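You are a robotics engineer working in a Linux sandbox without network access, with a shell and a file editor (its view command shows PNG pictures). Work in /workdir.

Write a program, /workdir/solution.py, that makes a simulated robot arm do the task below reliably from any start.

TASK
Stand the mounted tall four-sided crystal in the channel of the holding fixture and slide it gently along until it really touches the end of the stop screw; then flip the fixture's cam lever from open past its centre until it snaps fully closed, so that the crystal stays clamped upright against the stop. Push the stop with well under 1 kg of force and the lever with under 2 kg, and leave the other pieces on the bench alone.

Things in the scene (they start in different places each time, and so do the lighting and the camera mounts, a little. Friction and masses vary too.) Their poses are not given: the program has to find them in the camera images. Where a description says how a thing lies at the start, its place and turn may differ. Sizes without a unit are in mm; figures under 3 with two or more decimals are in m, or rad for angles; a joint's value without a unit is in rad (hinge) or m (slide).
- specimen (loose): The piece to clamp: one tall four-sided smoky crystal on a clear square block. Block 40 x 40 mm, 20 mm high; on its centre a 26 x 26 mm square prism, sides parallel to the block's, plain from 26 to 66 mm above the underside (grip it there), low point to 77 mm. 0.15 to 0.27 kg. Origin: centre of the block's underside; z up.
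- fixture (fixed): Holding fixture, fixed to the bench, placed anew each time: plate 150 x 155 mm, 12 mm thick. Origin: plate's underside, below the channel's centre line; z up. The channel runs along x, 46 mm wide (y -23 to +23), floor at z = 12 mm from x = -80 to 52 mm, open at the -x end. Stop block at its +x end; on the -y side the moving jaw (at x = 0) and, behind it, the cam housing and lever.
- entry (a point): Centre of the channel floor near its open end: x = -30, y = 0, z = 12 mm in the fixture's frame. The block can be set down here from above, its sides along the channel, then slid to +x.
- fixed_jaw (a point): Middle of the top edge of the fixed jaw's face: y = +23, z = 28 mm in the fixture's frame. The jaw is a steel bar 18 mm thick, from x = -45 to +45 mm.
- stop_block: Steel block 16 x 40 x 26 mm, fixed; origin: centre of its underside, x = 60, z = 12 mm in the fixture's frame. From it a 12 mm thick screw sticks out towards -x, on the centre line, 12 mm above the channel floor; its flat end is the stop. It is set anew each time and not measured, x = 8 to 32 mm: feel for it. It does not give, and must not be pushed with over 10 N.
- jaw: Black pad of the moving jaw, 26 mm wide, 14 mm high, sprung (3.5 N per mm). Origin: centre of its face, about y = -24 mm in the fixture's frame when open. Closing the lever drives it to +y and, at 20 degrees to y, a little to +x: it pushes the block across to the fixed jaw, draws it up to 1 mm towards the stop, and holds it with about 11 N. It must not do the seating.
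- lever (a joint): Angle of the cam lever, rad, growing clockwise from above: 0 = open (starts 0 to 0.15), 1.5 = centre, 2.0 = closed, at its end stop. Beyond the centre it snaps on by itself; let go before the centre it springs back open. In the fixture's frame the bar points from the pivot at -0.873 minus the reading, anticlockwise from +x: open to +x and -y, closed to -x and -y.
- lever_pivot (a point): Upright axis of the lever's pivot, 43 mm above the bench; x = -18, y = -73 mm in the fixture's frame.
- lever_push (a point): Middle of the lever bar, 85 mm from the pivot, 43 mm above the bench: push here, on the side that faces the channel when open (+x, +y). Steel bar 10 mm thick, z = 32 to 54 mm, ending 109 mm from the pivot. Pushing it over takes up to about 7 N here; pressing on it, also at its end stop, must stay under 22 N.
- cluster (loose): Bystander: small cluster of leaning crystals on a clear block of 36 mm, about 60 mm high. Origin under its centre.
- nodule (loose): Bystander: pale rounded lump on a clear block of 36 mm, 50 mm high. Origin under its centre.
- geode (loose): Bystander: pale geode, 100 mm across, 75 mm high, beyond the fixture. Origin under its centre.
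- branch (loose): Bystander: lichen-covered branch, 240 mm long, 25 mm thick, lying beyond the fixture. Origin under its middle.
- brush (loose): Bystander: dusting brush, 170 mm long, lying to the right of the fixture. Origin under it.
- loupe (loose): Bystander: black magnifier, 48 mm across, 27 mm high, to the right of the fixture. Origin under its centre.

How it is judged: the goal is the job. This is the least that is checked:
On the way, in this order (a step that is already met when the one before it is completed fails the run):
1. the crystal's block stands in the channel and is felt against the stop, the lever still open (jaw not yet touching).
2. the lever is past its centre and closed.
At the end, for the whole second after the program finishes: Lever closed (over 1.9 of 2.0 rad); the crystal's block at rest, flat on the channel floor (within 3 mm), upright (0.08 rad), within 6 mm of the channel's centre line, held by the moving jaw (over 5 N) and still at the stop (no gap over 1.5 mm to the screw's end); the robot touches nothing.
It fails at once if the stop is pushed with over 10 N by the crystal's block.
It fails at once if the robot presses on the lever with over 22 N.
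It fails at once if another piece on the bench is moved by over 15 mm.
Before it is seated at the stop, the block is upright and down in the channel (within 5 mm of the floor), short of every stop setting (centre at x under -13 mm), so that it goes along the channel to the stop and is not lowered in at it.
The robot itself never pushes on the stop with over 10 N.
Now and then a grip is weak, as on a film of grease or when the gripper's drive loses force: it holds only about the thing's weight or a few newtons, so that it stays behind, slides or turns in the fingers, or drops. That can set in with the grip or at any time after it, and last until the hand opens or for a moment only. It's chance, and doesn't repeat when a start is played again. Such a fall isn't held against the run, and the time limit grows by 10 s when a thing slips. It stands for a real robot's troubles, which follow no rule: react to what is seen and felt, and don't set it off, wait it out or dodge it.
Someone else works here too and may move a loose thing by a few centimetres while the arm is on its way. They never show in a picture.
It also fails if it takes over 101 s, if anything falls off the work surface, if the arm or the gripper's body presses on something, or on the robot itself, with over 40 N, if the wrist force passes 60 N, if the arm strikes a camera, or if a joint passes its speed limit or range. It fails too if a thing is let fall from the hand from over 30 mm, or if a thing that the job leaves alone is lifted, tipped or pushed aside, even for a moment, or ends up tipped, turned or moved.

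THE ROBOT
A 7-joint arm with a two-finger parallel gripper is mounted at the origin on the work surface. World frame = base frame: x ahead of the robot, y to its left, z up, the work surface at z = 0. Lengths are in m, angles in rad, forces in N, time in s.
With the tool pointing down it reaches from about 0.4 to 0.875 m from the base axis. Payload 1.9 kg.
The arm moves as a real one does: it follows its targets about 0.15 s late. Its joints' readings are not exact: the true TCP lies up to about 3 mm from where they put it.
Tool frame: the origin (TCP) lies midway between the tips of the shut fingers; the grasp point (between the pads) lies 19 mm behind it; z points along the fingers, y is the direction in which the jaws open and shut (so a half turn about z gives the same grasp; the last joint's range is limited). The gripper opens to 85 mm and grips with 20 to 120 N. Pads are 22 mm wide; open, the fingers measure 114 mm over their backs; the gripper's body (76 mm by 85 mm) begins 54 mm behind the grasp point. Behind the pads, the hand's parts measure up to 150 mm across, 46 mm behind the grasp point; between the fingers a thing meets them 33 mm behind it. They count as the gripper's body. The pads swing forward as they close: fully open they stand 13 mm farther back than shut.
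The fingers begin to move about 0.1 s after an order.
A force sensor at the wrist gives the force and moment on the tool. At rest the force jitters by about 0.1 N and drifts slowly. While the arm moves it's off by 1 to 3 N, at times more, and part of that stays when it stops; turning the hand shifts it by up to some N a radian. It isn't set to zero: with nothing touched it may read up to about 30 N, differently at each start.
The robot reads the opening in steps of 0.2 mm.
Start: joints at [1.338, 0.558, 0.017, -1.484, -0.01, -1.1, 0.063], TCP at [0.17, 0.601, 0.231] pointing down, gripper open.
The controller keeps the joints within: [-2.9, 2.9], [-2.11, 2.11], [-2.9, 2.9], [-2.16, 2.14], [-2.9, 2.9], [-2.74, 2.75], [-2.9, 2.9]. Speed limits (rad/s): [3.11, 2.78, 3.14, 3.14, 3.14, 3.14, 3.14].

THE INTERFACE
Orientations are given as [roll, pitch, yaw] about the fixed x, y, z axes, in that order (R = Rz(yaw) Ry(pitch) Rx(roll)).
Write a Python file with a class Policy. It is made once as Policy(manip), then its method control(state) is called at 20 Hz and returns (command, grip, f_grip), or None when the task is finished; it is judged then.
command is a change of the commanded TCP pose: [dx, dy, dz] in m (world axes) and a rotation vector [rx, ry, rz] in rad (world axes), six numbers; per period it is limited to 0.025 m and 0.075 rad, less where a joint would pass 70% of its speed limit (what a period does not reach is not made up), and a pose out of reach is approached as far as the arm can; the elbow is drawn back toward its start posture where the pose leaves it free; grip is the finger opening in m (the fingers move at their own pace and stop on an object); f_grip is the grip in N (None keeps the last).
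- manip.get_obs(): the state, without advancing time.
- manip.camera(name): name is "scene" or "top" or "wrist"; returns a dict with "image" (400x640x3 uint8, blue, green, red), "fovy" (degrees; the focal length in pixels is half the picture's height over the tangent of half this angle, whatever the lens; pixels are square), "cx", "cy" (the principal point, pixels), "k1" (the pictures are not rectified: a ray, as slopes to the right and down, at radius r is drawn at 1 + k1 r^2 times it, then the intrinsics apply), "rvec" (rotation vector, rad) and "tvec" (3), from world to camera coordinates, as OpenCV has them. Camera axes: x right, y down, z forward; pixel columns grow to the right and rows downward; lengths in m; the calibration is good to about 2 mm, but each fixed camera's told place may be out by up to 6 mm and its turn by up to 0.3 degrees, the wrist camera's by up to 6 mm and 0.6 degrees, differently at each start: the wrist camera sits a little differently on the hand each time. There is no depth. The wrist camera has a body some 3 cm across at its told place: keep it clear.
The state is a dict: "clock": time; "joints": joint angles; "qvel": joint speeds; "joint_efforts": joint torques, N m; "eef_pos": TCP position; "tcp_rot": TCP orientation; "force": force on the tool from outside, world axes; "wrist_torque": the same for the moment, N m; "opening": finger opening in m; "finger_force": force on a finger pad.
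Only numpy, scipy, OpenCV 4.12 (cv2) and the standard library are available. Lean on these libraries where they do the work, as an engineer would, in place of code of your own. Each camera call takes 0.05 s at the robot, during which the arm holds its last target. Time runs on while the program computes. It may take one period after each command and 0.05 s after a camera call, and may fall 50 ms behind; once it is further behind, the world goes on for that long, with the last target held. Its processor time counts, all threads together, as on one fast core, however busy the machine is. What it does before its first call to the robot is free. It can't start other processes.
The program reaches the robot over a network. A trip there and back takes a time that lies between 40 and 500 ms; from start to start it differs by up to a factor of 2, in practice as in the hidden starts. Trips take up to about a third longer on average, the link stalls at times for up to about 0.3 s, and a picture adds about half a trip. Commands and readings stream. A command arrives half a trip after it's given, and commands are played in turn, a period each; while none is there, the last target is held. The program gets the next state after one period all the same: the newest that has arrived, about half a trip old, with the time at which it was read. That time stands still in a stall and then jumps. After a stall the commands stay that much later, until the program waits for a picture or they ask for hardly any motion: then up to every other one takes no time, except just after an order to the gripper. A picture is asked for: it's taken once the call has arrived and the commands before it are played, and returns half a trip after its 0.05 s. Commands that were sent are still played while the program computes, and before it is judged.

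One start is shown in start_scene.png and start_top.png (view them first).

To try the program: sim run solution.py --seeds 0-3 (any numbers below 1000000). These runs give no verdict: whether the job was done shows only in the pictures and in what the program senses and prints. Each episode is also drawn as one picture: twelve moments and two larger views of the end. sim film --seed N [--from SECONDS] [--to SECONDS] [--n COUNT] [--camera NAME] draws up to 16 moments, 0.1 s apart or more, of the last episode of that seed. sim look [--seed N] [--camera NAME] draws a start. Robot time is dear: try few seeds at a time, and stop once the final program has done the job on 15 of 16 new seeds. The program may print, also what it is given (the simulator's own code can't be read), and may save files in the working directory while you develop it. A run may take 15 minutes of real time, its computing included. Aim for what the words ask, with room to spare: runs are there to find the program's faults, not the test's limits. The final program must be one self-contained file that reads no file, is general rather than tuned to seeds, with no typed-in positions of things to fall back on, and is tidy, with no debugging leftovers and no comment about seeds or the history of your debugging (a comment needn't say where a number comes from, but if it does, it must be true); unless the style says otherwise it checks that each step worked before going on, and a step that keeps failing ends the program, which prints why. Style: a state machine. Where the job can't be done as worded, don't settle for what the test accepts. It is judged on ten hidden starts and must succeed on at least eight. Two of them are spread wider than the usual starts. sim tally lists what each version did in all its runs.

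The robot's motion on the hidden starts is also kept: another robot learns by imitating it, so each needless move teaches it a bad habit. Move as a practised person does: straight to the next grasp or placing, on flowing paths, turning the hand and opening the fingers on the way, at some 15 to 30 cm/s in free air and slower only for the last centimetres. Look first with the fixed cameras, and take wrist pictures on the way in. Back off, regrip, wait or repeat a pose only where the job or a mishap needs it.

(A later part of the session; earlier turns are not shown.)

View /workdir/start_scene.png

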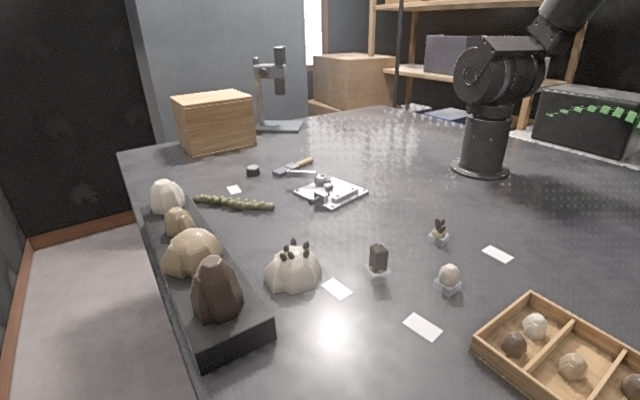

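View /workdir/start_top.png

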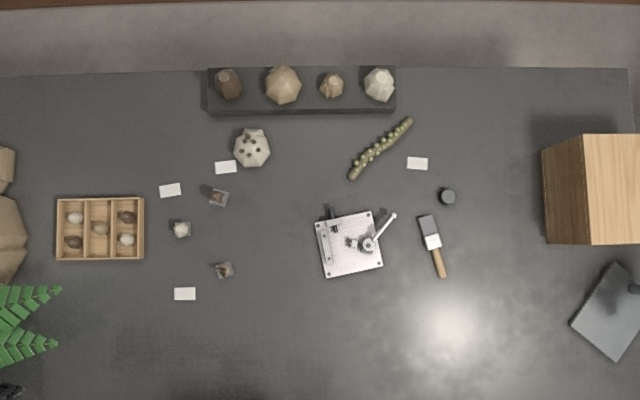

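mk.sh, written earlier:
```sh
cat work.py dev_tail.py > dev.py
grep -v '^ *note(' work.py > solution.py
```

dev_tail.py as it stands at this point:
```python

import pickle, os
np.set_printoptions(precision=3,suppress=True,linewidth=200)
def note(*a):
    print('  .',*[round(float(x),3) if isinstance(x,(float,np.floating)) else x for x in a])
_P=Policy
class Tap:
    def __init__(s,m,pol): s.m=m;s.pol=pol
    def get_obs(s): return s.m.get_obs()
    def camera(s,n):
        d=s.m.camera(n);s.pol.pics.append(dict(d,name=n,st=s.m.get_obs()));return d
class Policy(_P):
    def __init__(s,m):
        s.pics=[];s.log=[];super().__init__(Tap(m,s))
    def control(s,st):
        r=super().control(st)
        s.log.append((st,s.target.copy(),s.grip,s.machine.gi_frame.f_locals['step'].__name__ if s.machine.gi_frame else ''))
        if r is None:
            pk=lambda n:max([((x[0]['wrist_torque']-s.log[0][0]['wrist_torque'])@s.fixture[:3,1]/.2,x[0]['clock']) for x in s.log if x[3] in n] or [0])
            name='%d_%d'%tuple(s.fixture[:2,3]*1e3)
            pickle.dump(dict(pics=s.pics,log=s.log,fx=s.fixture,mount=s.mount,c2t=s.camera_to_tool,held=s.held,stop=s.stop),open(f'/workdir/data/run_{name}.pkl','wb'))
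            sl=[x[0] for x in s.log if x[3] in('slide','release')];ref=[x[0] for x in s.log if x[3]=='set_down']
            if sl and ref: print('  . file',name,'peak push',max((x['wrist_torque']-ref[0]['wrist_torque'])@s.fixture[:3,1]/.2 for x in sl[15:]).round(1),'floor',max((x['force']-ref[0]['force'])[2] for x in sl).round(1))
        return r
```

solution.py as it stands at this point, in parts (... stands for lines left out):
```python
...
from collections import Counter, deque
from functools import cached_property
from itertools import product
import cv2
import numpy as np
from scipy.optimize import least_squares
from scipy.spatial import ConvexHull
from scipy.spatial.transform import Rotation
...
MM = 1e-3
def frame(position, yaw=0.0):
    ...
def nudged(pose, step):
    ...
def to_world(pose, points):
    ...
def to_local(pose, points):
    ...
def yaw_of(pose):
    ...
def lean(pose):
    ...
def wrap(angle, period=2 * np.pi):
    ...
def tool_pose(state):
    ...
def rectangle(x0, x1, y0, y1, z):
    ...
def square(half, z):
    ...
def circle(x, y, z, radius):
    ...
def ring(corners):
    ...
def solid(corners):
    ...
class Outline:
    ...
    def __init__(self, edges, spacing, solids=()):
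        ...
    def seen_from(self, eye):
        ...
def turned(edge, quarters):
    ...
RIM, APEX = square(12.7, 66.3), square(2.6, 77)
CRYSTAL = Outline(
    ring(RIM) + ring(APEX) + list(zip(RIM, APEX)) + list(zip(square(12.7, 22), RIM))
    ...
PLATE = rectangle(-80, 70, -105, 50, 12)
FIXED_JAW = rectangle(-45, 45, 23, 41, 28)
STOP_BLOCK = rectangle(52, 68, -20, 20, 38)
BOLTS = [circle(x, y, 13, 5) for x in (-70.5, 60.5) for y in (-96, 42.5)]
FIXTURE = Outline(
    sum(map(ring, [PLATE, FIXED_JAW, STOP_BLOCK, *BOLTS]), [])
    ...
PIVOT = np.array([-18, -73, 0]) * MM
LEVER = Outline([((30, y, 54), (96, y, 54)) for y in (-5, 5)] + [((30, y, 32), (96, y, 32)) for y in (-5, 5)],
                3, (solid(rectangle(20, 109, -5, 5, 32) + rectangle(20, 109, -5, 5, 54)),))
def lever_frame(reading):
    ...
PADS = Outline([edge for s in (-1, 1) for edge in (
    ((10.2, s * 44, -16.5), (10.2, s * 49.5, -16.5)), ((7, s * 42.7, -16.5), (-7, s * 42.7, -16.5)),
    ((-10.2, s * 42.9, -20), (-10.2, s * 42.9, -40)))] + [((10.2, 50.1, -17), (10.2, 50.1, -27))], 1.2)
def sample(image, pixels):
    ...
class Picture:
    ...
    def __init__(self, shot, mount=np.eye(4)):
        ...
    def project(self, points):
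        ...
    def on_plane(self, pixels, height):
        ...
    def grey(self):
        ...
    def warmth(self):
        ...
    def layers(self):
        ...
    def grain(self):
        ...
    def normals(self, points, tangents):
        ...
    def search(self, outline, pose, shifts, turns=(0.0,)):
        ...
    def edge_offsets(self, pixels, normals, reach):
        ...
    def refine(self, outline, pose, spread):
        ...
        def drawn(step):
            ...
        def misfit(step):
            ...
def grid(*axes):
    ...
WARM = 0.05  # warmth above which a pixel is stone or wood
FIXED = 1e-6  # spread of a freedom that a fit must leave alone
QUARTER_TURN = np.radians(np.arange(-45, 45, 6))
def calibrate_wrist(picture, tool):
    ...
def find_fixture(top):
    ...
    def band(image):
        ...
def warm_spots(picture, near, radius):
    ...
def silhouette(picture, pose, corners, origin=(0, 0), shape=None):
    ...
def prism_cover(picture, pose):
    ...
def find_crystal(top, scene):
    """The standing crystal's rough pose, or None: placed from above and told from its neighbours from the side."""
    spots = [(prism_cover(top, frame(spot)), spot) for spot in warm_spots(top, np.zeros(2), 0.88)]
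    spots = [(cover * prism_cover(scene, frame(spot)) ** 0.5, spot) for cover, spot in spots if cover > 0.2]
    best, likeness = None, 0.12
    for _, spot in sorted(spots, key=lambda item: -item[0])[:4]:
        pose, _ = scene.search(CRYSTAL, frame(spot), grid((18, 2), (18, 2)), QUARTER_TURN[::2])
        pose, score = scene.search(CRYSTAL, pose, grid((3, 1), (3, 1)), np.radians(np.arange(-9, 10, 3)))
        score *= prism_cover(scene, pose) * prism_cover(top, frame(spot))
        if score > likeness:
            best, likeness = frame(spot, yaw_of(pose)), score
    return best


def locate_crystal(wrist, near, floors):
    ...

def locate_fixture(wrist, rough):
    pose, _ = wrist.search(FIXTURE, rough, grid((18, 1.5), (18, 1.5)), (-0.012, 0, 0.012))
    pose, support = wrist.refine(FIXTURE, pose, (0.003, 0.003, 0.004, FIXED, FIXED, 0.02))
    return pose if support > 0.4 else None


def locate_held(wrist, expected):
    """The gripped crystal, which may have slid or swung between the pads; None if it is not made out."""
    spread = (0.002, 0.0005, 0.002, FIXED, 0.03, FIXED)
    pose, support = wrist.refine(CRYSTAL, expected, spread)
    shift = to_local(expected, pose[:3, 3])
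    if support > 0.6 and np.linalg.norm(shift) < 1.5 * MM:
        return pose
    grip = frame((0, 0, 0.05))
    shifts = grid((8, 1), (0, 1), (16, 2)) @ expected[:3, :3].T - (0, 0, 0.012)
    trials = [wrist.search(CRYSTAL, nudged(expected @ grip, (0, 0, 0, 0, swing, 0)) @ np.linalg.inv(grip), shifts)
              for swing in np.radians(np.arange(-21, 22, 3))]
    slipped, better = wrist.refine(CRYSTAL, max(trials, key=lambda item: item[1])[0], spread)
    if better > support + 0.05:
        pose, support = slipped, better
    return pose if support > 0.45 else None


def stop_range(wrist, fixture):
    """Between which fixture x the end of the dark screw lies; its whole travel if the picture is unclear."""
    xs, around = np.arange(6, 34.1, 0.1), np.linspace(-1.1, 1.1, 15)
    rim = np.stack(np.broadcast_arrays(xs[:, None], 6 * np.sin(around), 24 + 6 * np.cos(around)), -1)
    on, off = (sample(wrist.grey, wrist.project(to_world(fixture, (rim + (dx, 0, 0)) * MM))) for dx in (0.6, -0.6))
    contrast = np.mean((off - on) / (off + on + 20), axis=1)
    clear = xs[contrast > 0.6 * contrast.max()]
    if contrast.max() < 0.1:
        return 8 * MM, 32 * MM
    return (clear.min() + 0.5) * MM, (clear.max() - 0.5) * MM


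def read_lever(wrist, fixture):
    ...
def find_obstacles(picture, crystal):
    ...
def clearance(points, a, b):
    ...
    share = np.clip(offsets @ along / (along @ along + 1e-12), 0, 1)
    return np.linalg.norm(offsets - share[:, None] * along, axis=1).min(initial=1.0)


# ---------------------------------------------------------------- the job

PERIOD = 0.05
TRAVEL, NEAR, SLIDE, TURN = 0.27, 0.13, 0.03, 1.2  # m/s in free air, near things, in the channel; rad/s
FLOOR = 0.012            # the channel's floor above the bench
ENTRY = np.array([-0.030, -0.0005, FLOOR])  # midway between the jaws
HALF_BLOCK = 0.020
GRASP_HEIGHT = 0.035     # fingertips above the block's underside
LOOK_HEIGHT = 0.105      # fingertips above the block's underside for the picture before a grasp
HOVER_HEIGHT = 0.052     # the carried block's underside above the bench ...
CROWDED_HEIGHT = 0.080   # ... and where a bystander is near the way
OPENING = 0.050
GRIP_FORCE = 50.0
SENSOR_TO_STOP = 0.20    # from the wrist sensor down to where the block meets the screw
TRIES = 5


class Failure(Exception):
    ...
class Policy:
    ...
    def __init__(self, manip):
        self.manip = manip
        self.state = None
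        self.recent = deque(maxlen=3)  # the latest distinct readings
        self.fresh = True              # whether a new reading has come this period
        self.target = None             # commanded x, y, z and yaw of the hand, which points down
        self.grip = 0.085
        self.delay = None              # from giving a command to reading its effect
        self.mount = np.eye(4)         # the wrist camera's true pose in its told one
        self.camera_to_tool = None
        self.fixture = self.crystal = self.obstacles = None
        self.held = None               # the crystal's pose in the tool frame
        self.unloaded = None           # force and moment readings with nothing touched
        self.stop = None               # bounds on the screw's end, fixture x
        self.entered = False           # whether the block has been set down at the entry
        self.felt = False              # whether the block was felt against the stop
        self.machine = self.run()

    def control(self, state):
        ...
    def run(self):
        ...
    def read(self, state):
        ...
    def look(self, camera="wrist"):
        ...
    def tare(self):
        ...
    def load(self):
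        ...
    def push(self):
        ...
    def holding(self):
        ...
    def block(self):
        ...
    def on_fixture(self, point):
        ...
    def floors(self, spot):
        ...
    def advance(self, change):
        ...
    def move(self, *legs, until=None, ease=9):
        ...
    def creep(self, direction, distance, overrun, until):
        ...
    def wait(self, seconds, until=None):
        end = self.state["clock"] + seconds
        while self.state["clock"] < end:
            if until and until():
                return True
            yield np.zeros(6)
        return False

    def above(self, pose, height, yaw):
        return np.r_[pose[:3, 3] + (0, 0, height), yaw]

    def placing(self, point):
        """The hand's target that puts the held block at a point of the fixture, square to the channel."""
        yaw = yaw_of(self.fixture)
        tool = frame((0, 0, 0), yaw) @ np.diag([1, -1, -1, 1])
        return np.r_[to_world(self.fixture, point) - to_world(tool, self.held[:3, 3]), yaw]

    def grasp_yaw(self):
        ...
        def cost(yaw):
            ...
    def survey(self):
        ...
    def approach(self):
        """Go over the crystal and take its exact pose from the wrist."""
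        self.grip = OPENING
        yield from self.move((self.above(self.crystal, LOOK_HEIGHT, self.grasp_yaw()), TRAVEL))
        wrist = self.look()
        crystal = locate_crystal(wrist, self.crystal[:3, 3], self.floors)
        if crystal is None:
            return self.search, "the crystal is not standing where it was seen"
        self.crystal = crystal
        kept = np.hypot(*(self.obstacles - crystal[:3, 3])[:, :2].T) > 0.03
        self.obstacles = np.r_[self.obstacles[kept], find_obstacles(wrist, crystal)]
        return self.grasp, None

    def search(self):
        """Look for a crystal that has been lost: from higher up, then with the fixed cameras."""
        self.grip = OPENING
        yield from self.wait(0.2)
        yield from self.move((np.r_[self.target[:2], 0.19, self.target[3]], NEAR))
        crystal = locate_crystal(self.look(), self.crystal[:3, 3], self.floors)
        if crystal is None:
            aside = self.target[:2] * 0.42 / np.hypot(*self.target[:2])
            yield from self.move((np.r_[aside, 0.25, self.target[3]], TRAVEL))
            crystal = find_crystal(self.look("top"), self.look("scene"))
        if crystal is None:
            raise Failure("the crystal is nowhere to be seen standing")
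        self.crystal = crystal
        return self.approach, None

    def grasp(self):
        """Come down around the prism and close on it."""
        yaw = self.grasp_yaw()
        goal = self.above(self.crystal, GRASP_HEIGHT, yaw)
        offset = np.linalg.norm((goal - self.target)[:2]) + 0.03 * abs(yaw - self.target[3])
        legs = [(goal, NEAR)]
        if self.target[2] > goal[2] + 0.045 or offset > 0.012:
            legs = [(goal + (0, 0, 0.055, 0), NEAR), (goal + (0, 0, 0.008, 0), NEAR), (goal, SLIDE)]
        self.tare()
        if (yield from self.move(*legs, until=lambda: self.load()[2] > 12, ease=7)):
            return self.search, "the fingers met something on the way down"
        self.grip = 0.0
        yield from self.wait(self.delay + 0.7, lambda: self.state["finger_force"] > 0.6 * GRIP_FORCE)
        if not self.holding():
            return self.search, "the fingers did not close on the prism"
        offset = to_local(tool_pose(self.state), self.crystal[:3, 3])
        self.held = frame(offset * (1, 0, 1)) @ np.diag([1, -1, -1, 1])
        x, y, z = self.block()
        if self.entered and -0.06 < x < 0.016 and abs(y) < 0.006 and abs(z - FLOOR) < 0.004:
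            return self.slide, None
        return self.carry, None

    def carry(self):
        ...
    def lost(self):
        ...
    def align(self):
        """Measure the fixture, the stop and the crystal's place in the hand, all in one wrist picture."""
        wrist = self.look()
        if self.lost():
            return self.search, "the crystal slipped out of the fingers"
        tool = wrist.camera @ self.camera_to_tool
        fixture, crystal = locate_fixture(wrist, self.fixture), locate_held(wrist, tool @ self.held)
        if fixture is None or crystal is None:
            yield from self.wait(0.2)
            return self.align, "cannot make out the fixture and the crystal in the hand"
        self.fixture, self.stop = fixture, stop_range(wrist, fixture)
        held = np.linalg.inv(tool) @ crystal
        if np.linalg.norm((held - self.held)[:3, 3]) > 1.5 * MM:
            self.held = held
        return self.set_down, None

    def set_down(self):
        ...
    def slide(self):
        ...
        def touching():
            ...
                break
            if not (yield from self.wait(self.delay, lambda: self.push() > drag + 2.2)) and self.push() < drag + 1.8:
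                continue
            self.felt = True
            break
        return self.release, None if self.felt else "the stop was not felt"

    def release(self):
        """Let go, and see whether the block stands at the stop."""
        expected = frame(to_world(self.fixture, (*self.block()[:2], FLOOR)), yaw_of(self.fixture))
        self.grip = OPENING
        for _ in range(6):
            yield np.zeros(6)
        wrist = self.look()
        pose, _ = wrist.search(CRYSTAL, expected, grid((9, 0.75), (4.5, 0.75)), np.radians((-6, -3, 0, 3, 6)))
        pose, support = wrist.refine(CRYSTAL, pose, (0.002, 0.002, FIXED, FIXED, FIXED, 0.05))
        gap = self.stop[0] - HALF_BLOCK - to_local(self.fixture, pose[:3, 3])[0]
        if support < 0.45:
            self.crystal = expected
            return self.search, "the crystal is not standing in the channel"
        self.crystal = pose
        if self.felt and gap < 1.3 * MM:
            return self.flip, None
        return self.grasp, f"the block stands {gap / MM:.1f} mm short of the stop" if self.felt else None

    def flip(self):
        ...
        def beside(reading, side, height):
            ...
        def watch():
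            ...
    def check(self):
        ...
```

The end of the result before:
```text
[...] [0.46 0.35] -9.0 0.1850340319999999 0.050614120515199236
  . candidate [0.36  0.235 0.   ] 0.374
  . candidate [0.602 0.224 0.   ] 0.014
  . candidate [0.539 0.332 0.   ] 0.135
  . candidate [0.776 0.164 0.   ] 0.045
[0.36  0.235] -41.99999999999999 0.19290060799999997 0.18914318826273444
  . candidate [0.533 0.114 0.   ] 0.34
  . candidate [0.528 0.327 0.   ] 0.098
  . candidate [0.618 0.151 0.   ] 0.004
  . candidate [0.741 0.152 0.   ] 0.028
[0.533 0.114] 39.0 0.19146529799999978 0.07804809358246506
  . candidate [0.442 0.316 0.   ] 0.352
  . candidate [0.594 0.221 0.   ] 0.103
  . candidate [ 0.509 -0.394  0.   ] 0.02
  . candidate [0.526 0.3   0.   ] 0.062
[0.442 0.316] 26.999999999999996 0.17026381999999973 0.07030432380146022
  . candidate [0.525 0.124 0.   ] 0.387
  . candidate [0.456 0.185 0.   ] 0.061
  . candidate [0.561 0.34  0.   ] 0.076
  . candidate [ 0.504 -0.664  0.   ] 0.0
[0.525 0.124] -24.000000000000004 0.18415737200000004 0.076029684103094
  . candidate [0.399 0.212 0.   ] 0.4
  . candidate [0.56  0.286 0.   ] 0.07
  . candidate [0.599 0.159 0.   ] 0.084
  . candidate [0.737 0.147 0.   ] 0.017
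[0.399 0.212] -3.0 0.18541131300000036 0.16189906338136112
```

```bash
cd /workdir; sed -i 's/best, likeness = None, 0.12/best, likeness = None, 0.17/; /note("candidate"/d' work.py; sh mk.sh; sim run dev.py --seeds 1-3
```

```text
seed 1: stopped at 49.04 s: the force at the wrist passed 60 N (49.04 s, 0.78 s of it while the program computed)
  peaks (forces smoothed over 0.04 s; joint_speed as a share of its limit): {'wrist_N': 60.54, 'joint_speed': 0.52}
  printed:
      . STATE survey 0.0
      . delay 0.561
      . STATE approach 1.458
      . sighted [0.624 0.358 0.   ] 0.869 0.815
      . moved [ 4.834 -1.51   0.   ] -1.151
      . STATE grasp 4.742
      . grip 0.025 50.749
      . STATE carry 6.675
      . carry [0.624 0.358 0.115 1.865] 0.03
      . STATE align 9.375
      . fixture [ 0.477  0.046 -0.001] [ 0.472  0.053 -0.   ] 0.725
      . held [ 0.853 -0.327  2.694] 0.347 0.563
      . held2 [ 1.262 -0.39   4.032] 0.198 0.668
      . stop 11.4 0.358 11.0 11.9 0.156
      . STATE set_down 9.942
      . floor True [-29.654  -0.349  15.641] [ 0.346  0.417  2.995  0.03  -0.005 -0.007]
      . STATE slide 11.675
      . stop felt False [-5.551 -0.294 16.275] -8.5 0.923 -0.169 [-0.637  0.289  0.678 -0.011  0.184 -0.008]
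    20.2 s: the stop was not felt
      . STATE release 20.233
      . released [-10.574   0.091  12.   ] -0.135 0.668 2.074
      . STATE grasp 21.133
      . grip 0.025 52.468
      . STATE slide 24.208
      . stop felt True [-11.447  -0.191  11.836] -8.5 1.782 -0.666 [-4.018  5.196 30.252  1.236  0.445  0.032]
      . STATE release 27.008
      . released [-13.055  -0.248  12.   ] -0.204 0.648 4.555
    27.9 s: the block stands 4.6 mm short of the stop
      . STATE grasp 27.883
      . grip 0.025 54.441
      . STATE slide 30.983
      . stop felt True [-19.653  -0.967  11.861] -8.5 0.989 -1.536 [ -0.359  -2.509 -11.751  -0.33    0.175   0.128]
      . STATE release 33.175
      . released [-13.42   -0.014  12.   ] 0.146 0.643 4.92
    34.1 s: the block stands 4.9 mm short of the stop
      . STATE grasp 34.117
      . grip 0.025 53.769
      . STATE slide 37.225
    38.6 s: the block was held up in the channel
      . STATE release 38.625
      . released [-29.048  -6.172  12.   ] -0.745 0.55 20.548
      . STATE grasp 39.667
      . grip 0.027 46.428
      . STATE carry 42.667
      . carry [0.449 0.037 0.091 1.629] 0.141
      . STATE align 44.775
      . fixture [ 0.477  0.045 -0.001] [ 0.477  0.046 -0.001] 0.724
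      . held [ 1.516 -0.209  1.592] 0.147 0.497
      . held2 [ 1.885 -0.22   1.401] 0.344 0.528
      . stop 11.6 0.403 11.2 12.0 0.119
      . STATE set_down 45.375
      . floor True [-29.748  -0.293  13.612] [-0.528  0.68   3.739  0.218  0.028  0.009]
      . STATE slide 47.592
      . stop felt True [-26.467  -0.504  13.127] -8.3 12.17 8.255 [-14.052  -5.412  46.554  -1.103   2.361  -0.144]
      . STATE release 48.867
seed 2: stopped at 12.95 s: the force at the wrist passed 60 N (12.95 s, 0.54 s of it while the program computed)
  peaks (forces smoothed over 0.04 s; joint_speed as a share of its limit): {'wrist_N': 60.98, 'joint_speed': 0.16}; upsets: ['specimen was moved 19 mm at 4.1 s']
  printed:
      . STATE survey 0.0
      . delay 0.436
      . STATE approach 1.017
      . sighted [0.635 0.075 0.   ] 0.816 0.812
      . moved [13.594 -8.015  0.   ] -2.219
      . STATE grasp 5.008
      . grip 0.025 51.404
      . STATE carry 6.875
      . carry [0.635 0.075 0.087 0.118] 0.103
      . STATE align 8.575
      . fixture [ 0.533 -0.136  0.   ] [ 0.539 -0.136  0.   ] 0.726
      . held [-0.468  0.494 -1.14 ] 0.947 0.675
      . stop 22.9 0.532 22.5 23.4 0.029
      . STATE set_down 9.025
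      . floor True [-29.848  -0.074  11.947] [-0.38   1.075  3.32   0.1    0.074 -0.017]
      . STATE slide 11.758
seed 3: stopped at 13.07 s: the force at the wrist passed 60 N (13.07 s, 0.46 s of it while the program computed)
  peaks (forces smoothed over 0.04 s; joint_speed as a share of its limit): {'wrist_N': 61.15, 'joint_speed': 0.18}; upsets: ['specimen was moved 25 mm at 3.4 s']
  printed:
      . STATE survey 0.0
      . delay 0.547
      . STATE approach 1.417
      . sighted [0.516 0.311 0.   ] 0.859 0.852
      . moved [-14.316  30.834   0.   ] 2.72
      . STATE grasp 4.558
      . grip 0.025 52.542
      . STATE carry 6.625
      . carry [ 0.516  0.311  0.114 -0.267] 0.001
      . STATE align 8.958
      . fixture [ 0.521 -0.002 -0.001] [ 0.522 -0.008 -0.   ] 0.663
      . held [0.62  0.011 0.121] 0.526 0.663
      . stop 23.1 0.719 22.9 23.8 0.043
      . STATE set_down 9.567
      . floor True [-29.943   0.45   13.334] [-0.913 -0.336  3.533 -0.026  0.043 -0.001]
      . STATE slide 11.875
seed 1 drawn, picture: /workdir/pics/film_21_1.png
seed 2 drawn, picture: /workdir/pics/film_21_2.png
seed 3 drawn, picture: /workdir/pics/film_21_3.png
3 run
```

```bash
cd /workdir; cat > dev_tail.py <<'E'

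import pickle, os
np.set_printoptions(precision=3,suppress=True,linewidth=200)
def note(*a):
    print('  .',*[round(float(x),3) if isinstance(x,(float,np.floating)) else x for x in a])
_P=Policy
class Tap:
    def __init__(s,m,pol): s.m=m;s.pol=pol
    def get_obs(s): return s.m.get_obs()
    def camera(s,n):
        d=s.m.camera(n);s.pol.put(('pic',dict(d,name=n,st=s.m.get_obs())));return d
class Policy(_P):
    def __init__(s,m):
        s.buf=[];s.f=None;s.log=[];super().__init__(Tap(m,s))
    def put(s,x):
        s.buf.append(x)
        if s.f is None and s.fixture is not None:
            name='%d_%d'%tuple(s.fixture[:2,3]*1e3);print('  . file',name);s.f=open(f'/workdir/data/run_{name}.pkl','wb')
        if s.f:
            for b in s.buf: pickle.dump(b,s.f)
            s.f.flush();s.buf=[]
    def control(s,st):
        r=super().control(st)
        e=dict(st=st,q=s.target.copy(),grip=s.grip,step=s.machine.gi_frame.f_locals['step'].__name__ if s.machine.gi_frame else '',fx=s.fixture,held=s.held,mount=s.mount,c2t=s.camera_to_tool,unl=s.unloaded,stop=s.stop)
        s.put(('log',e));s.log.append(e)
        if r is None:
            sl=[x['st'] for x in s.log if x['step'] in('slide','release')];ref=[x['st'] for x in s.log if x['step']=='set_down'];fl=[x['st'] for x in s.log if x['step']=='flip']
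            if sl and ref and fl: print('  . PEAK push',max((x['wrist_torque']-ref[0]['wrist_torque'])@s.fixture[:3,1]/.2 for x in sl[-45:]).round(1),'floor',max((x['force']-ref[0]['force'])[2] for x in sl).round(1),'lever',max(np.linalg.norm(x['force']-fl[0]['force']) for x in fl).round(1))
        return r
E
cat > lg.py <<'E'
import pickle,sys,numpy as np
def load(n):
    f=open(f'/workdir/data/run_{n}.pkl','rb');P=[];L=[]
    try:
        while 1:
            k,x=pickle.load(f);(P if k=='pic' else L).append(x)
    except EOFError: return P,L
if __name__=='__main__':
    P,L=load(sys.argv[1]);a,b,n=map(float,sys.argv[2:5]);fx=L[-1]['fx'];R=fx[:3,:3];o=fx[:3,3]*[1,1,0]
    np.set_printoptions(precision=2,suppress=True,linewidth=220)
    for e in L[::int(n)]:
        s=e['st']
        if a<=s['clock']<=b:
            u=e['unl'] if e['unl'] is not None else np.zeros(6)
            print(e['step'][:5],'%.2f'%s['clock'],(e['q'][:3]-o)@R*1e3,(s['eef_pos']-o)@R*1e3,(s['force']-u[:3])@R,((s['wrist_torque']-u[3:])@R)[:2]/.2,'%.1f %.0f'%(s['opening']*1e3,s['finger_force']),*([s['qvel']*100] if len(sys.argv)>5 else []))
E
sh mk.sh; sim run dev.py --seeds 2 | grep -E "file|seed"; python3 lg.py 538_-135 9.8 14 1 v
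```

```text
seed 2: stopped at 13.60 s: the force at the wrist passed 60 N (13.6 s, 0.49 s of it while the program computed)
      . file 538_-135
seed 2 drawn, picture: /workdir/pics/film_22_2.png
set_d 9.85 [-29.24  -0.99  50.98] [-29.49  -1.52  61.21] [ 0.29 -0.15 -0.06] [ 0.05 -0.03] 25.3 49 [-1.73 10.21  2.98 -2.82  0.08 10.65 -0.86]
set_d 9.90 [-29.24  -0.99  50.71] [-29.78  -1.34  58.66] [-0.02 -0.57 -0.07] [0.06 0.02] 25.3 49 [-0.84  6.69  2.08 -1.73  0.14  6.59 -0.38]
set_d 9.92 [-29.24  -0.99  50.6 ] [-29.84  -1.3   58.02] [-0.34 -0.87 -0.03] [0.04 0.04] 25.3 49 [-0.84  5.76  1.59 -1.56 -0.08  6.27 -0.48]
set_d 9.97 [-29.24  -0.99  50.57] [-29.75  -1.26  56.62] [-0.1  -0.73  0.93] [ 0.08 -0.01] 25.3 49 [-0.71  3.74  1.35 -1.08 -0.14  6.32 -0.39]
set_d 10.03 [-29.24  -0.99  50.47] [-29.46  -1.21  55.44] [-0.14  0.41  0.99] [ 0.04 -0.01] 25.3 49 [-0.86  2.65  1.53 -0.88 -0.07  5.16  0.01]
set_d 10.10 [-29.24  -0.99  50.36] [-29.18  -1.08  54.24] [ 0.29 -0.35  0.14] [0.   0.01] 25.3 49 [-0.59  2.17  1.44 -1.02 -0.03  3.85 -0.15]
set_d 10.15 [-29.24  -0.99  50.26] [-29.12  -1.01  53.51] [ 0.05 -0.36  0.26] [-0.   -0.05] 25.3 49 [-0.83  2.05  1.34 -0.87 -0.    3.45  0.03]
set_d 10.20 [-29.24  -0.99  50.16] [-29.08  -0.91  52.8 ] [-0.12 -0.64  0.58] [-0.02 -0.04] 25.3 49 [-0.85  2.2   1.19 -0.72 -0.16  3.15 -0.  ]
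set_d 10.23 [-29.24  -0.99  50.05] [-29.09  -0.87  52.36] [-0.21 -0.68  0.56] [ 0.04 -0.06] 25.3 49 [-0.65  1.95  1.22 -0.89  0.09  2.78 -0.06]
set_d 10.28 [-29.24  -0.99  49.95] [-29.09  -0.8   51.75] [ 0.18 -0.26  0.42] [ 0.01 -0.05] 25.3 49 [-0.74  1.63  0.82 -0.62  0.09  2.04 -0.04]
set_d 10.32 [-29.24  -0.99  49.85] [-29.12  -0.74  51.33] [ 0.44 -0.54  0.05] [ 0.01 -0.04] 25.3 49 [-0.51  1.16  0.92 -0.38 -0.15  1.51 -0.  ]
set_d 10.40 [-29.24  -0.99  49.74] [-29.14  -0.64  50.85] [-0.18 -0.24  0.43] [ 0.01 -0.03] 25.3 49 [-0.36  0.38  0.59 -0.22 -0.01  0.92 -0.16]
set_d 10.45 [-29.24  -0.99  49.64] [-29.12  -0.58  50.66] [ 0.04 -0.26  0.37] [ 0.08 -0.05] 25.3 49 [-0.65  0.1   0.74 -0.26  0.03  0.87 -0.15]
set_d 10.50 [-29.24  -0.99  49.54] [-29.1   -0.52  50.54] [-0.06 -0.3   0.52] [ 0.05 -0.03] 25.3 49 [-0.35  0.14  0.71 -0.16 -0.1   0.8  -0.01]
set_d 10.55 [-29.24  -0.99  49.43] [-29.09  -0.42  50.42] [ 0.07 -0.13  0.35] [ 0.02 -0.02] 25.3 49 [-0.23  0.01  0.69 -0.11 -0.06  0.6  -0.06]
set_d 10.60 [-29.24  -0.99  49.33] [-29.06  -0.38  50.32] [-0.12 -0.33  0.6 ] [ 0.03 -0.03] 25.3 49 [-0.25  0.18  0.73 -0.2  -0.06  0.3   0.82]
set_d 10.65 [-29.24  -0.99  49.23] [-29.08  -0.33  50.22] [ 0.26 -0.26  0.34] [0.07 0.02] 25.3 49 [-0.54  0.3   0.4   0.01  0.16  0.49  1.07]
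set_d 10.69 [-29.24  -0.99  49.12] [-29.09  -0.29  50.09] [ 0.52 -0.02  0.8 ] [ 0.01 -0.04] 25.3 49 [-0.09  0.24  0.73 -0.13  0.03  0.52  0.86]
set_d 10.74 [-29.24  -0.99  49.02] [-29.09  -0.24  49.97] [ 0.15 -0.01  0.38] [-0.01 -0.04] 25.3 49 [-0.34  0.09  0.58 -0.07 -0.07  0.56  0.64]
set_d 10.79 [-29.24  -0.99  48.92] [-29.1   -0.17  49.84] [ 0.1  -0.36  0.52] [-0.02 -0.02] 25.3 49 [-0.37  0.25  0.48 -0.29  0.02  0.4   0.53]
set_d 10.84 [-29.24  -0.99  48.81] [-29.1   -0.16  49.71] [ 0.05 -0.58  0.39] [ 0.06 -0.02] 25.3 49 [-0.42 -0.01  0.53 -0.28 -0.12  0.52  0.55]
set_d 10.89 [-29.24  -0.99  48.71] [-29.11  -0.1   49.6 ] [ 0.18 -0.48  0.8 ] [0.01 0.  ] 25.3 49 [-0.22  0.3   0.59 -0.26 -0.02  0.63  0.74]
set_d 10.95 [-29.24  -0.99  48.61] [-29.13  -0.05  49.46] [ 0.23 -0.54  0.56] [0.03 0.04] 25.3 49 [-0.59  0.23  0.39 -0.07 -0.03  0.45  0.47]
set_d 10.99 [-29.24  -0.99  48.5 ] [-29.12   0.01  49.37] [ 0.57 -0.58  0.45] [ 0.02 -0.05] 25.3 49 [-0.31  0.2   0.63 -0.29  0.07  0.44  0.64]
set_d 11.04 [-29.24  -0.99  48.4 ] [-29.14  -0.3   49.31] [ 0.15 -0.45  0.71] [-0.01  0.  ] 25.3 49 [-0.26  0.23  0.5  -0.29 -3.22  0.5   0.51]
set_d 11.10 [-29.24  -0.99  48.3 ] [-29.13  -0.46  49.21] [ 0.03 -0.22  0.51] [0.06 0.03] 25.3 49 [-0.55  0.27  0.43 -0.37 -1.16  0.62  0.45]
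set_d 11.15 [-29.24  -0.99  48.19] [-29.14  -0.51  49.11] [ 0.18 -0.28  0.26] [ 0.02 -0.04] 25.3 49 [-0.48  0.08  0.5  -0.09 -1.39  0.51  0.57]
set_d 11.20 [-29.24  -0.99  48.09] [-29.13  -0.57  49.02] [ 0.22 -0.03  0.92] [-0.02  0.01] 25.3 49 [-0.23  0.43  0.35 -0.22 -0.99  0.76  0.51]
set_d 11.24 [-29.24  -0.99  47.99] [-29.13  -0.6   48.95] [ 0.06 -0.41  0.8 ] [ 0.02 -0.03] 25.3 49 [-0.27  0.33  0.46 -0.28 -0.78  0.5   0.26]
set_d 11.30 [-29.24  -0.99  47.88] [-29.16  -0.64  48.81] [ 0.   -0.17  0.8 ] [-0.03  0.03] 25.3 49 [-0.39  0.02  0.35 -0.34 -0.77  0.44  0.4 ]
set_d 11.35 [-29.24  -0.99  47.78] [-29.15  -0.68  48.73] [ 0.14 -0.36  0.75] [-0.02 -0.03] 25.3 49 [-0.21  0.19  0.76 -0.28 -0.42  0.47  0.18]
set_d 11.39 [-29.24  -0.99  47.68] [-29.14  -0.69  48.66] [-0.14 -0.5   0.66] [-0.02  0.  ] 25.3 49 [-0.23  0.09  0.48 -0.19 -0.71  0.66  0.28]
set_d 11.44 [-29.24  -0.99  47.57] [-29.14  -0.69  48.56] [ 0.02 -0.61  0.61] [ 0.02 -0.04] 25.3 49 [-0.38  0.38  0.4  -0.25 -0.8   0.41  0.25]
set_d 11.49 [-29.24  -0.99  47.47] [-29.12  -0.71  48.46] [-0.15 -0.41  0.51] [-0.02 -0.01] 25.3 49 [-0.6   0.29  0.51 -0.03 -0.7   0.61  0.68]
set_d 11.53 [-29.24  -0.99  47.37] [-29.13  -0.72  48.36] [ 0.06 -0.35  0.48] [ 0.04 -0.01] 25.3 49 [-0.32  0.46  0.58 -0.27 -0.72  0.66  0.29]
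set_d 11.57 [-29.24  -0.99  47.26] [-29.13  -0.73  48.24] [ 0.21 -0.52  0.59] [0.06 0.  ] 25.3 49 [-0.48  0.23  0.3  -0.28 -0.46  0.58  0.26]
set_d 11.64 [-29.24  -0.99  47.16] [-29.14  -0.73  48.09] [-0.03  0.06  0.44] [-0.02  0.01] 25.3 49 [-0.2   0.3   0.32 -0.24 -0.21  0.54  0.18]
set_d 11.70 [-29.24  -0.99  47.06] [-29.15  -0.74  47.96] [ 0.05 -0.29  0.53] [ 0.03 -0.04] 25.3 49 [-0.11  0.43  0.53 -0.2  -0.38  0.53  0.25]
set_d 11.74 [-29.24  -0.99  46.95] [-29.15  -0.74  47.89] [-0.03 -0.27  0.73] [0.05 0.  ] 25.3 49 [ 0.01  0.24  0.42 -0.22 -0.48  0.39  0.38]
set_d 11.79 [-29.24  -0.99  46.85] [-29.14  -0.76  47.8 ] [ 0.24 -0.19  0.87] [-0.01 -0.05] 25.3 49 [-0.39  0.22  0.27 -0.04 -0.57  0.52  0.48]
set_d 11.85 [-29.24  -0.99  46.75] [-29.15  -0.77  47.68] [ 0.35 -0.4   0.87] [-0.01 -0.01] 25.3 49 [-0.09  0.37  0.42 -0.24 -0.16  0.39  0.33]
set_d 11.90 [-29.24  -0.99  46.64] [-29.12  -0.78  47.6 ] [ 0.14 -0.4   0.88] [-0.02 -0.02] 25.3 49 [-0.27  0.37  0.28 -0.12 -0.28  0.19  0.42]
set_d 11.95 [-29.24  -0.99  46.54] [-29.15  -0.75  47.5 ] [ 0.25 -0.39  1.05] [ 0.02 -0.03] 25.3 49 [-0.37  0.04  0.3  -0.16 -0.37  0.21  0.3 ]
set_d 11.97 [-29.24  -0.99  46.44] [-29.16  -0.74  47.45] [ 0.51 -0.27  0.9 ] [0.01 0.02] 25.3 49 [-0.53  0.32  0.43 -0.06 -0.46  0.44  0.43]
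set_d 11.99 [-29.24  -0.99  46.33] [-29.13  -0.77  47.41] [ 0.09 -0.37  0.96] [0.01 0.03] 25.3 49 [-0.16  0.26  0.27 -0.23 -0.48  0.62  0.56]
set_d 12.04 [-29.24  -0.99  46.23] [-29.14  -0.77  47.29] [ 0.2  -0.56  0.62] [-0. -0.] 25.3 49 [-0.27  0.42  0.41 -0.11 -0.34  0.61  0.38]
set_d 12.16 [-29.24  -0.99  46.13] [-29.14  -0.76  47.02] [ 0.21 -0.18  0.45] [-0.03  0.  ] 25.3 49 [-0.31  0.27  0.37 -0.23 -0.42  0.52  0.22]
set_d 12.20 [-29.24  -0.99  46.02] [-29.14  -0.76  46.92] [ 0.17 -0.31  0.66] [ 0.05 -0.04] 25.3 49 [-0.1   0.14  0.36 -0.24 -0.59  0.4   0.24]
set_d 12.24 [-29.24  -0.99  45.92] [-29.13  -0.75  46.84] [ 0.43 -0.39  0.43] [ 0.04 -0.04] 25.3 49 [-0.1   0.17  0.37 -0.24 -0.39  0.52  0.3 ]
set_d 12.28 [-29.24  -0.99  45.82] [-29.16  -0.77  46.76] [ 0.2  -0.5   0.64] [0.04 0.03] 25.3 49 [-0.19  0.34  0.41 -0.14 -0.03  0.52  0.32]
set_d 12.32 [-29.24  -0.99  45.71] [-29.15  -0.76  46.69] [ 0.25 -0.33  0.58] [-0.03  0.01] 25.3 49 [-0.15  0.19  0.53 -0.24 -0.28  0.51  0.08]
set_d 12.38 [-29.24  -0.99  45.61] [-29.13  -0.78  46.64] [-0.03  0.21  4.24] [0.37 0.39] 25.3 50 [-0.1  -0.02  0.1   0.06 -0.38 -0.14  0.41]
slide 12.44 [-29.21  -0.99  46.01] [-29.12  -0.76  46.62] [-0.22  0.38  5.2 ] [0.51 0.81] 25.3 50 [-0.19 -0.14  0.25  0.04 -0.25 -0.13  0.26]
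slide 12.49 [-29.15  -0.99  46.82] [-29.1   -0.75  46.62] [-0.59  0.34  6.1 ] [0.61 1.15] 25.3 50 [-0.01  0.02  0.37  0.08 -0.33  0.    0.17]
slide 12.55 [-29.12  -0.99  47.22] [-29.09  -0.76  46.62] [-1.2   0.56  7.29] [0.76 1.65] 25.3 50 [-0.28 -0.04  0.13  0.17 -0.09  0.03  0.22]
slide 12.58 [-29.09  -0.99  47.22] [-29.09  -0.76  46.61] [-1.48  0.82  8.22] [0.83 1.9 ] 25.3 50 [-0.05  0.12  0.09 -0.   -0.41 -0.04  0.31]
slide 12.62 [-28.96  -0.99  47.22] [-29.08  -0.75  46.62] [-1.6   1.22  9.14] [0.97 2.12] 25.3 50 [-0.34  0.13  0.3   0.1  -0.29 -0.07  0.17]
slide 12.66 [-28.64  -0.99  47.22] [-29.07  -0.75  46.6 ] [-2.18  1.26 10.08] [1.14 2.53] 25.3 50 [ 0.14  0.06  0.27  0.12 -0.38  0.04  0.25]
slide 12.69 [-28.07  -0.99  47.22] [-29.05  -0.75  46.6 ] [-2.42  1.3  10.79] [1.21 2.78] 25.3 51 [-0.06 -0.08  0.34  0.1  -0.19  0.04  0.14]
slide 12.80 [-27.2   -0.99  47.22] [-29.06  -0.75  46.59] [-3.26  2.2  13.11] [1.8  3.85] 25.3 51 [-0.17 -0.08  0.14  0.03 -0.48  0.01  0.44]
slide 12.81 [-26.07  -0.99  47.22] [-29.04  -0.74  46.6 ] [-3.56  2.01 13.34] [1.91 3.83] 25.3 51 [ 0.12 -0.21  0.34  0.   -0.43  0.04  0.38]
slide 12.85 [-24.75  -0.99  47.22] [-29.02  -0.75  46.6 ] [-3.91  2.31 13.78] [2.1  4.11] 25.3 51 [-0.16 -0.16  0.04 -0.03 -0.36 -0.1   0.63]
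slide 12.95 [-23.33  -0.99  47.22] [-29.03  -0.75  46.58] [-4.17  2.3  14.18] [2.37 4.66] 25.3 51 [ 0.13 -0.    0.25  0.16 -0.68 -0.04  0.48]
slide 13.00 [-21.88  -0.99  47.22] [-29.01  -0.76  46.61] [-4.47  2.33 14.46] [2.41 4.96] 25.3 51 [-0.06 -0.27  0.05 -0.05 -0.48  0.01  0.48]
slide 13.06 [-20.44  -0.99  47.22] [-29.01  -0.75  46.59] [-5.06  2.37 14.93] [2.3  5.45] 25.3 51 [-0.18  0.08  0.13  0.1  -0.49  0.17  0.7 ]
slide 13.11 [-18.99  -0.99  47.22] [-29.    -0.74  46.58] [-5.38  2.22 15.55] [2.26 5.94] 25.3 51 [-0.18  0.21  0.08  0.09 -0.63  0.    0.81]
slide 13.12 [-17.55  -0.99  47.22] [-28.98  -0.76  46.6 ] [-5.73  2.42 15.45] [2.27 5.96] 25.3 51 [-0.19  0.11  0.22 -0.07 -0.55 -0.26  0.94]
slide 13.14 [-16.1   -0.99  47.22] [-28.99  -0.74  46.59] [-5.96  2.28 15.91] [2.18 6.26] 25.3 51 [ 0.05  0.14  0.22  0.19 -0.92 -0.12  1.2 ]
slide 13.19 [-14.65  -0.99  47.22] [-28.97  -0.71  46.58] [-6.63  1.88 16.46] [2.06 6.89] 25.3 51 [ 0.23  0.04  0.36  0.13 -1.23 -0.38  1.45]
slide 13.30 [-13.21  -0.99  47.22] [-29.11  -0.7   46.5 ] [-3.58  3.03 36.96] [2.4  2.84] 25.3 54 [-0.21  1.01  0.3   2.16 -1.82 -3.56  2.16]
slide 13.35 [-11.76  -0.99  47.22] [-28.99  -0.69  46.55] [-6.65  1.14 30.85] [1.03 5.88] 25.3 53 [ 0.06  1.73  0.23  4.42 -1.67 -7.1   2.23]
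slide 13.36 [-10.31  -0.99  47.22] [-28.96  -0.71  46.54] [-7.18  1.2  31.81] [0.99 6.51] 25.3 53 [ 0.16  1.78  0.21  4.76 -1.58 -7.53  2.16]
slide 13.41 [-8.87 -0.99 47.22] [-28.84  -0.7   46.54] [-11.46   2.11  40.53] [ 2.05 10.46] 25.3 54 [ 0.08  2.2   0.08  5.39 -1.76 -8.69  1.94]
```

```bash
cd /workdir; python3 - <<'E'
s=open('work.py').read()
def rep(a,b,new):
    global s
    i=s.index(a);j=s.index(b,i);s=s[:i]+new+s[j:]
rep('def locate_held','def stop_range','''def locate_between_pads(wrist, expected):
    """The gripped crystal, taken to be upright and at the expected height; and how well it fits."""
    pose, _ = wrist.search(CRYSTAL, expected, grid((4, 0.4), (0.8, 0.4)) @ expected[:3, :3].T)
    return wrist.refine(CRYSTAL, pose, (0.001, 0.0005, FIXED, FIXED, FIXED, FIXED))


def locate_slipped(wrist, expected):
    """The gripped crystal after it has slid or swung between the pads; None if it is not made out."""
    grip = frame((0, 0, 0.05))
    shifts = grid((8, 1), (0, 1), (15, 1.5)) @ expected[:3, :3].T - (0, 0, 0.015)
    trials = [wrist.search(CRYSTAL, nudged(expected @ grip, (0, 0, 0, 0, swing, 0)) @ np.linalg.inv(grip), shifts)
              for swing in np.radians(np.arange(-21, 22, 3))]
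    pose = max(trials, key=lambda item: item[1])[0]
    pose, support = wrist.refine(CRYSTAL, pose, (0.002, 0.0005, 0.002, FIXED, 0.03, FIXED))
    note("slipped", to_local(expected, pose[:3, 3]) * 1e3, np.degrees(lean(pose)), support)
    return pose if support > 0.4 else None


''')
rep('        self.grip = 0.0\n        yield from self.wait(self.delay + 0.7','        x, y, z = self.block()','''        yield from self.fingers(0.0)
        wrist = self.look()
        yield from self.wait(self.delay, lambda: self.state["finger_force"] > 0.6 * GRIP_FORCE)
        tool = wrist.camera @ self.camera_to_tool
        offset = to_local(tool, self.crystal[:3, 3]) * (1, 0, 1)
        crystal, support = locate_between_pads(wrist, tool @ frame(offset) @ DOWN)
        self.held = np.linalg.inv(tool) @ crystal
        note("grip", self.state["opening"], self.state["finger_force"], offset * 1e3, self.held[:3, 3] * 1e3, support)
        if not self.holding() or support < 0.4:
            return self.search, "the fingers did not close on the prism"
''')
s=s.replace('''    def above(self''','''    def fingers(self, opening):
        """Order an opening and give the fingers the time to get there."""
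        self.grip = opening
        for _ in range(6):
            yield np.zeros(6)

    def above(self''')
s=s.replace('''        self.grip = OPENING
        for _ in range(6):
            yield np.zeros(6)
''','''        yield from self.fingers(OPENING)
''')
s=s.replace("np.diag([1, -1, -1, 1])","DOWN").replace("TRIES = 5\n","TRIES = 5\nDOWN = np.diag([1.0, -1.0, -1.0, 1.0])  # between an upright frame and the tool's\n")
rep('        fixture, crystal = locate_fixture','    def release','''        fixture = locate_fixture(wrist, self.fixture)
        crystal, support = locate_between_pads(wrist, tool @ self.held)
        shift = to_local(tool @ self.held, crystal[:3, 3])
        note("held", shift * 1e3, support)
        self.slipped = support < 0.45 or abs(shift[0]) > 0.8 * MM
        if self.slipped:
            crystal = locate_slipped(wrist, tool @ self.held)
        if fixture is None or crystal is None:
            yield from self.wait(0.2)
            return self.align, "cannot make out the fixture and the crystal in the hand"
        self.fixture, self.stop = fixture, stop_range(wrist, fixture)
        self.held = np.linalg.inv(tool) @ crystal
        return self.set_down, None

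    def set_down(self):
        """Lower the block between the jaws until it is felt on the floor."""
        doubt = (6 if self.slipped else 2) * MM
        corner = HALF_BLOCK * np.sin(lean(DOWN @ self.held))
        down = self.placing(ENTRY + (0, 0, corner + doubt - self.fixture[2, 3] / 2))
        legs = [(down + (0, 0, rise, 0), speed) for rise, speed in ((0.022, 0.09), (0.005, 0.09), (0, 0.02))]
        self.tare()
        touched = yield from self.move(*legs, until=lambda: self.load()[2] > 6 or self.lost(), ease=7)
        touched = touched or (yield from self.creep((0, 0, -1), 2 * doubt + 2 * MM, 0.9 * MM,
                                                    lambda: self.load()[2] > 2.5 or self.lost()))
        height = self.block()[2] - FLOOR
        note("floor", touched, self.block() * 1e3, self.load())
        self.felt = False
        if self.lost():
            return self.search, "the crystal slipped out of the fingers"
        if height > 0.011:
            yield from self.move((self.placing((*ENTRY[:2], HOVER_HEIGHT)), NEAR))
            return self.align, "the block met something above the channel's floor"
        self.entered = True
        if self.slipped or not touched:
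            return self.release, "the crystal has shifted in the fingers"
        # The touch gives the block's depth in the hand, which the camera sees least well.
        sight = (self.held @ (0, 0, 0.04, 1) - np.linalg.inv(self.camera_to_tool)[:, 3])[:3]
        self.held[:3, 3] += sight * height / sight[2]
        return self.slide, None

    def slide(self):
        """Take the load off the floor, run along the channel and feel the last bit to the stop."""
        def level(x, rise):
            goal = self.placing((x, ENTRY[1], FLOOR))
            goal[2] = floor + rise
            return goal

        def touching():
            nonlocal drag
            drag = min(drag, self.push())
            return self.push() > min(drag + threshold, 4.5) or self.lost()

        near, far = np.array(self.stop) - HALF_BLOCK
        along, floor, x = self.fixture[:3, 0], self.state["eef_pos"][2], self.block()[0]
        self.felt, drag = False, np.inf
        # The joints stick for some 2 mm when they reverse, and a block dragged under load would jam.
        for rise in np.array([3, 4.5]) * MM:
            yield from self.move((np.r_[self.target[:2], floor + rise, self.target[3]], SLIDE), ease=1)
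            if (yield from self.wait(self.delay + 0.3, lambda: self.load()[2] < 2)):
                break
        else:
            return self.release, "the block does not come free of the floor"
        legs = [(level(near - 0.013, rise), SLIDE)] if x > near - 0.012 else []
        legs += [(level(near - 2.5 * MM, SKIM), SLIDE)]
        if (yield from self.move(*legs, until=lambda: self.push() > 5 or self.lost())):
            self.target[:3] = self.target[:3]
            return self.release, "the block was held up in the channel"
        for threshold in (1.1, 2.0):
            left = (level(far + 3 * MM, SKIM) - self.target)[:3] @ along
            if not (yield from self.creep(along, left, 0.5 * MM, touching)):
                break
            self.felt = yield from self.wait(self.delay + 0.1, lambda: self.push() > drag + 2)
            if self.felt:
                break
        note("stop felt", self.felt, self.block() * 1e3, near * 1e3, self.push(), drag, self.load())
        return self.release, None if self.felt else "the stop was not felt"

''')
s=s.replace("            self.target[:3] = self.target[:3]\n","")
s=s.replace("OPENING = 0.050","SKIM = 0.0009            # the sliding block's clearance over the floor\nOPENING = 0.050")
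s=s.replace("        self.entered = False ","        self.slipped = False           # whether the crystal has moved in the fingers on the way\n        self.entered = False ")
s=s.replace("SLIDE, TURN = 0.27, 0.13, 0.03","SLIDE, TURN = 0.27, 0.13, 0.025")
open('work.py','w').write(s)
E
sh mk.sh; sim run dev.py --seeds 1-2
```

```text
seed 1: stopped at 23.97 s: the force at the wrist passed 60 N (23.97 s, 0.44 s of it while the program computed)
  peaks (forces smoothed over 0.04 s; joint_speed as a share of its limit): {'wrist_N': 61.91, 'joint_speed': 0.36}
  printed:
      . STATE survey 0.0
      . delay 0.561
      . STATE approach 1.458
      . file 472_52
      . sighted [0.624 0.358 0.   ] 0.859 0.806
      . moved [ 4.848 -1.517  0.   ] -1.166
      . STATE grasp 4.667
      . grip 0.025 50.461 [-0.118 -0.    35.212] [-0.557 -0.816 35.212] 0.678
      . STATE carry 6.817
      . carry [0.624 0.358 0.115 1.865] 0.031
      . STATE align 9.533
      . fixture [ 0.477  0.045 -0.001] [ 0.472  0.053 -0.   ] 0.707
      . held [ 0.332 -0.963  0.   ] 0.618
      . stop 11.3 0.375 11.0 11.9 0.131
      . STATE set_down 10.133
      . floor True [-29.812  -0.319  12.656] [0.503 0.455 4.144 0.148 0.023 0.004]
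      . STATE slide 12.892
      . stop felt True [-11.047  -0.339  11.962] -8.5 2.168 -0.231 [-2.334  1.016 11.21   0.344  0.459  0.016]
      . STATE release 16.983
      . released [-11.026  -0.26   12.   ] -0.011 0.603 2.526
    17.8 s: the block stands 2.5 mm short of the stop
      . STATE grasp 17.825
      . grip 0.025 49.808 [ 0.108  0.    34.414] [-0.693 -0.804 34.414] 0.482
      . STATE slide 21.133
      . stop felt True [-20.459  -1.183  16.79 ] -8.5 8.749 6.519 [-8.85  -4.601 27.37  -0.899  1.69   0.207]
      . STATE release 23.492
seed 2: ran (23.92 s, 0.43 s of it while the program computed)
  peaks (forces smoothed over 0.04 s; joint_speed as a share of its limit): {'wrist_N': 45.99, 'joint_speed': 0.16}; upsets: ['specimen was moved 19 mm at 4.0 s']
  printed:
      . STATE survey 0.0
      . delay 0.436
      . STATE approach 1.017
      . file 538_-135
      . sighted [0.635 0.075 0.   ] 0.848 0.845
      . moved [13.583 -8.096  0.   ] -1.987
      . STATE grasp 4.733
      . grip 0.025 54.038 [-0.025  0.    34.47 ] [-0.805 -0.307 34.47 ] 0.585
      . STATE carry 6.817
      . carry [0.635 0.075 0.086 0.122] 0.103
      . STATE align 8.517
      . fixture [ 0.533 -0.136  0.   ] [ 0.539 -0.136  0.   ] 0.737
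      . held [-0.035  0.264  0.   ] 0.595
      . stop 22.8 0.52 22.6 23.4 0.026
      . STATE set_down 8.983
      . floor True [-29.851  -0.112  11.95 ] [-1.027  1.61   3.564  0.139  0.119 -0.007]
      . STATE slide 11.458
      . stop felt True [ 2.414 -0.285 12.834] 3.1 2.016 -0.06 [-2.73   0.954  1.114  0.028  0.403  0.013]
      . STATE release 16.792
      . released [ 2.27  -0.872 12.   ] 1.17 0.605 0.83
      . STATE flip 17.575
      . STATE check 21.767
      . lever 2.03 0.439
      . final 2.49 4.958 0.61 0.739
    Done: the crystal is clamped against the stop.
      . PEAK push 3.7 floor 22.5 lever 14.8
seed 1 drawn, picture: /workdir/pics/film_24_1.png
seed 2 drawn, picture: /workdir/pics/film_24_2.png
2 run
```

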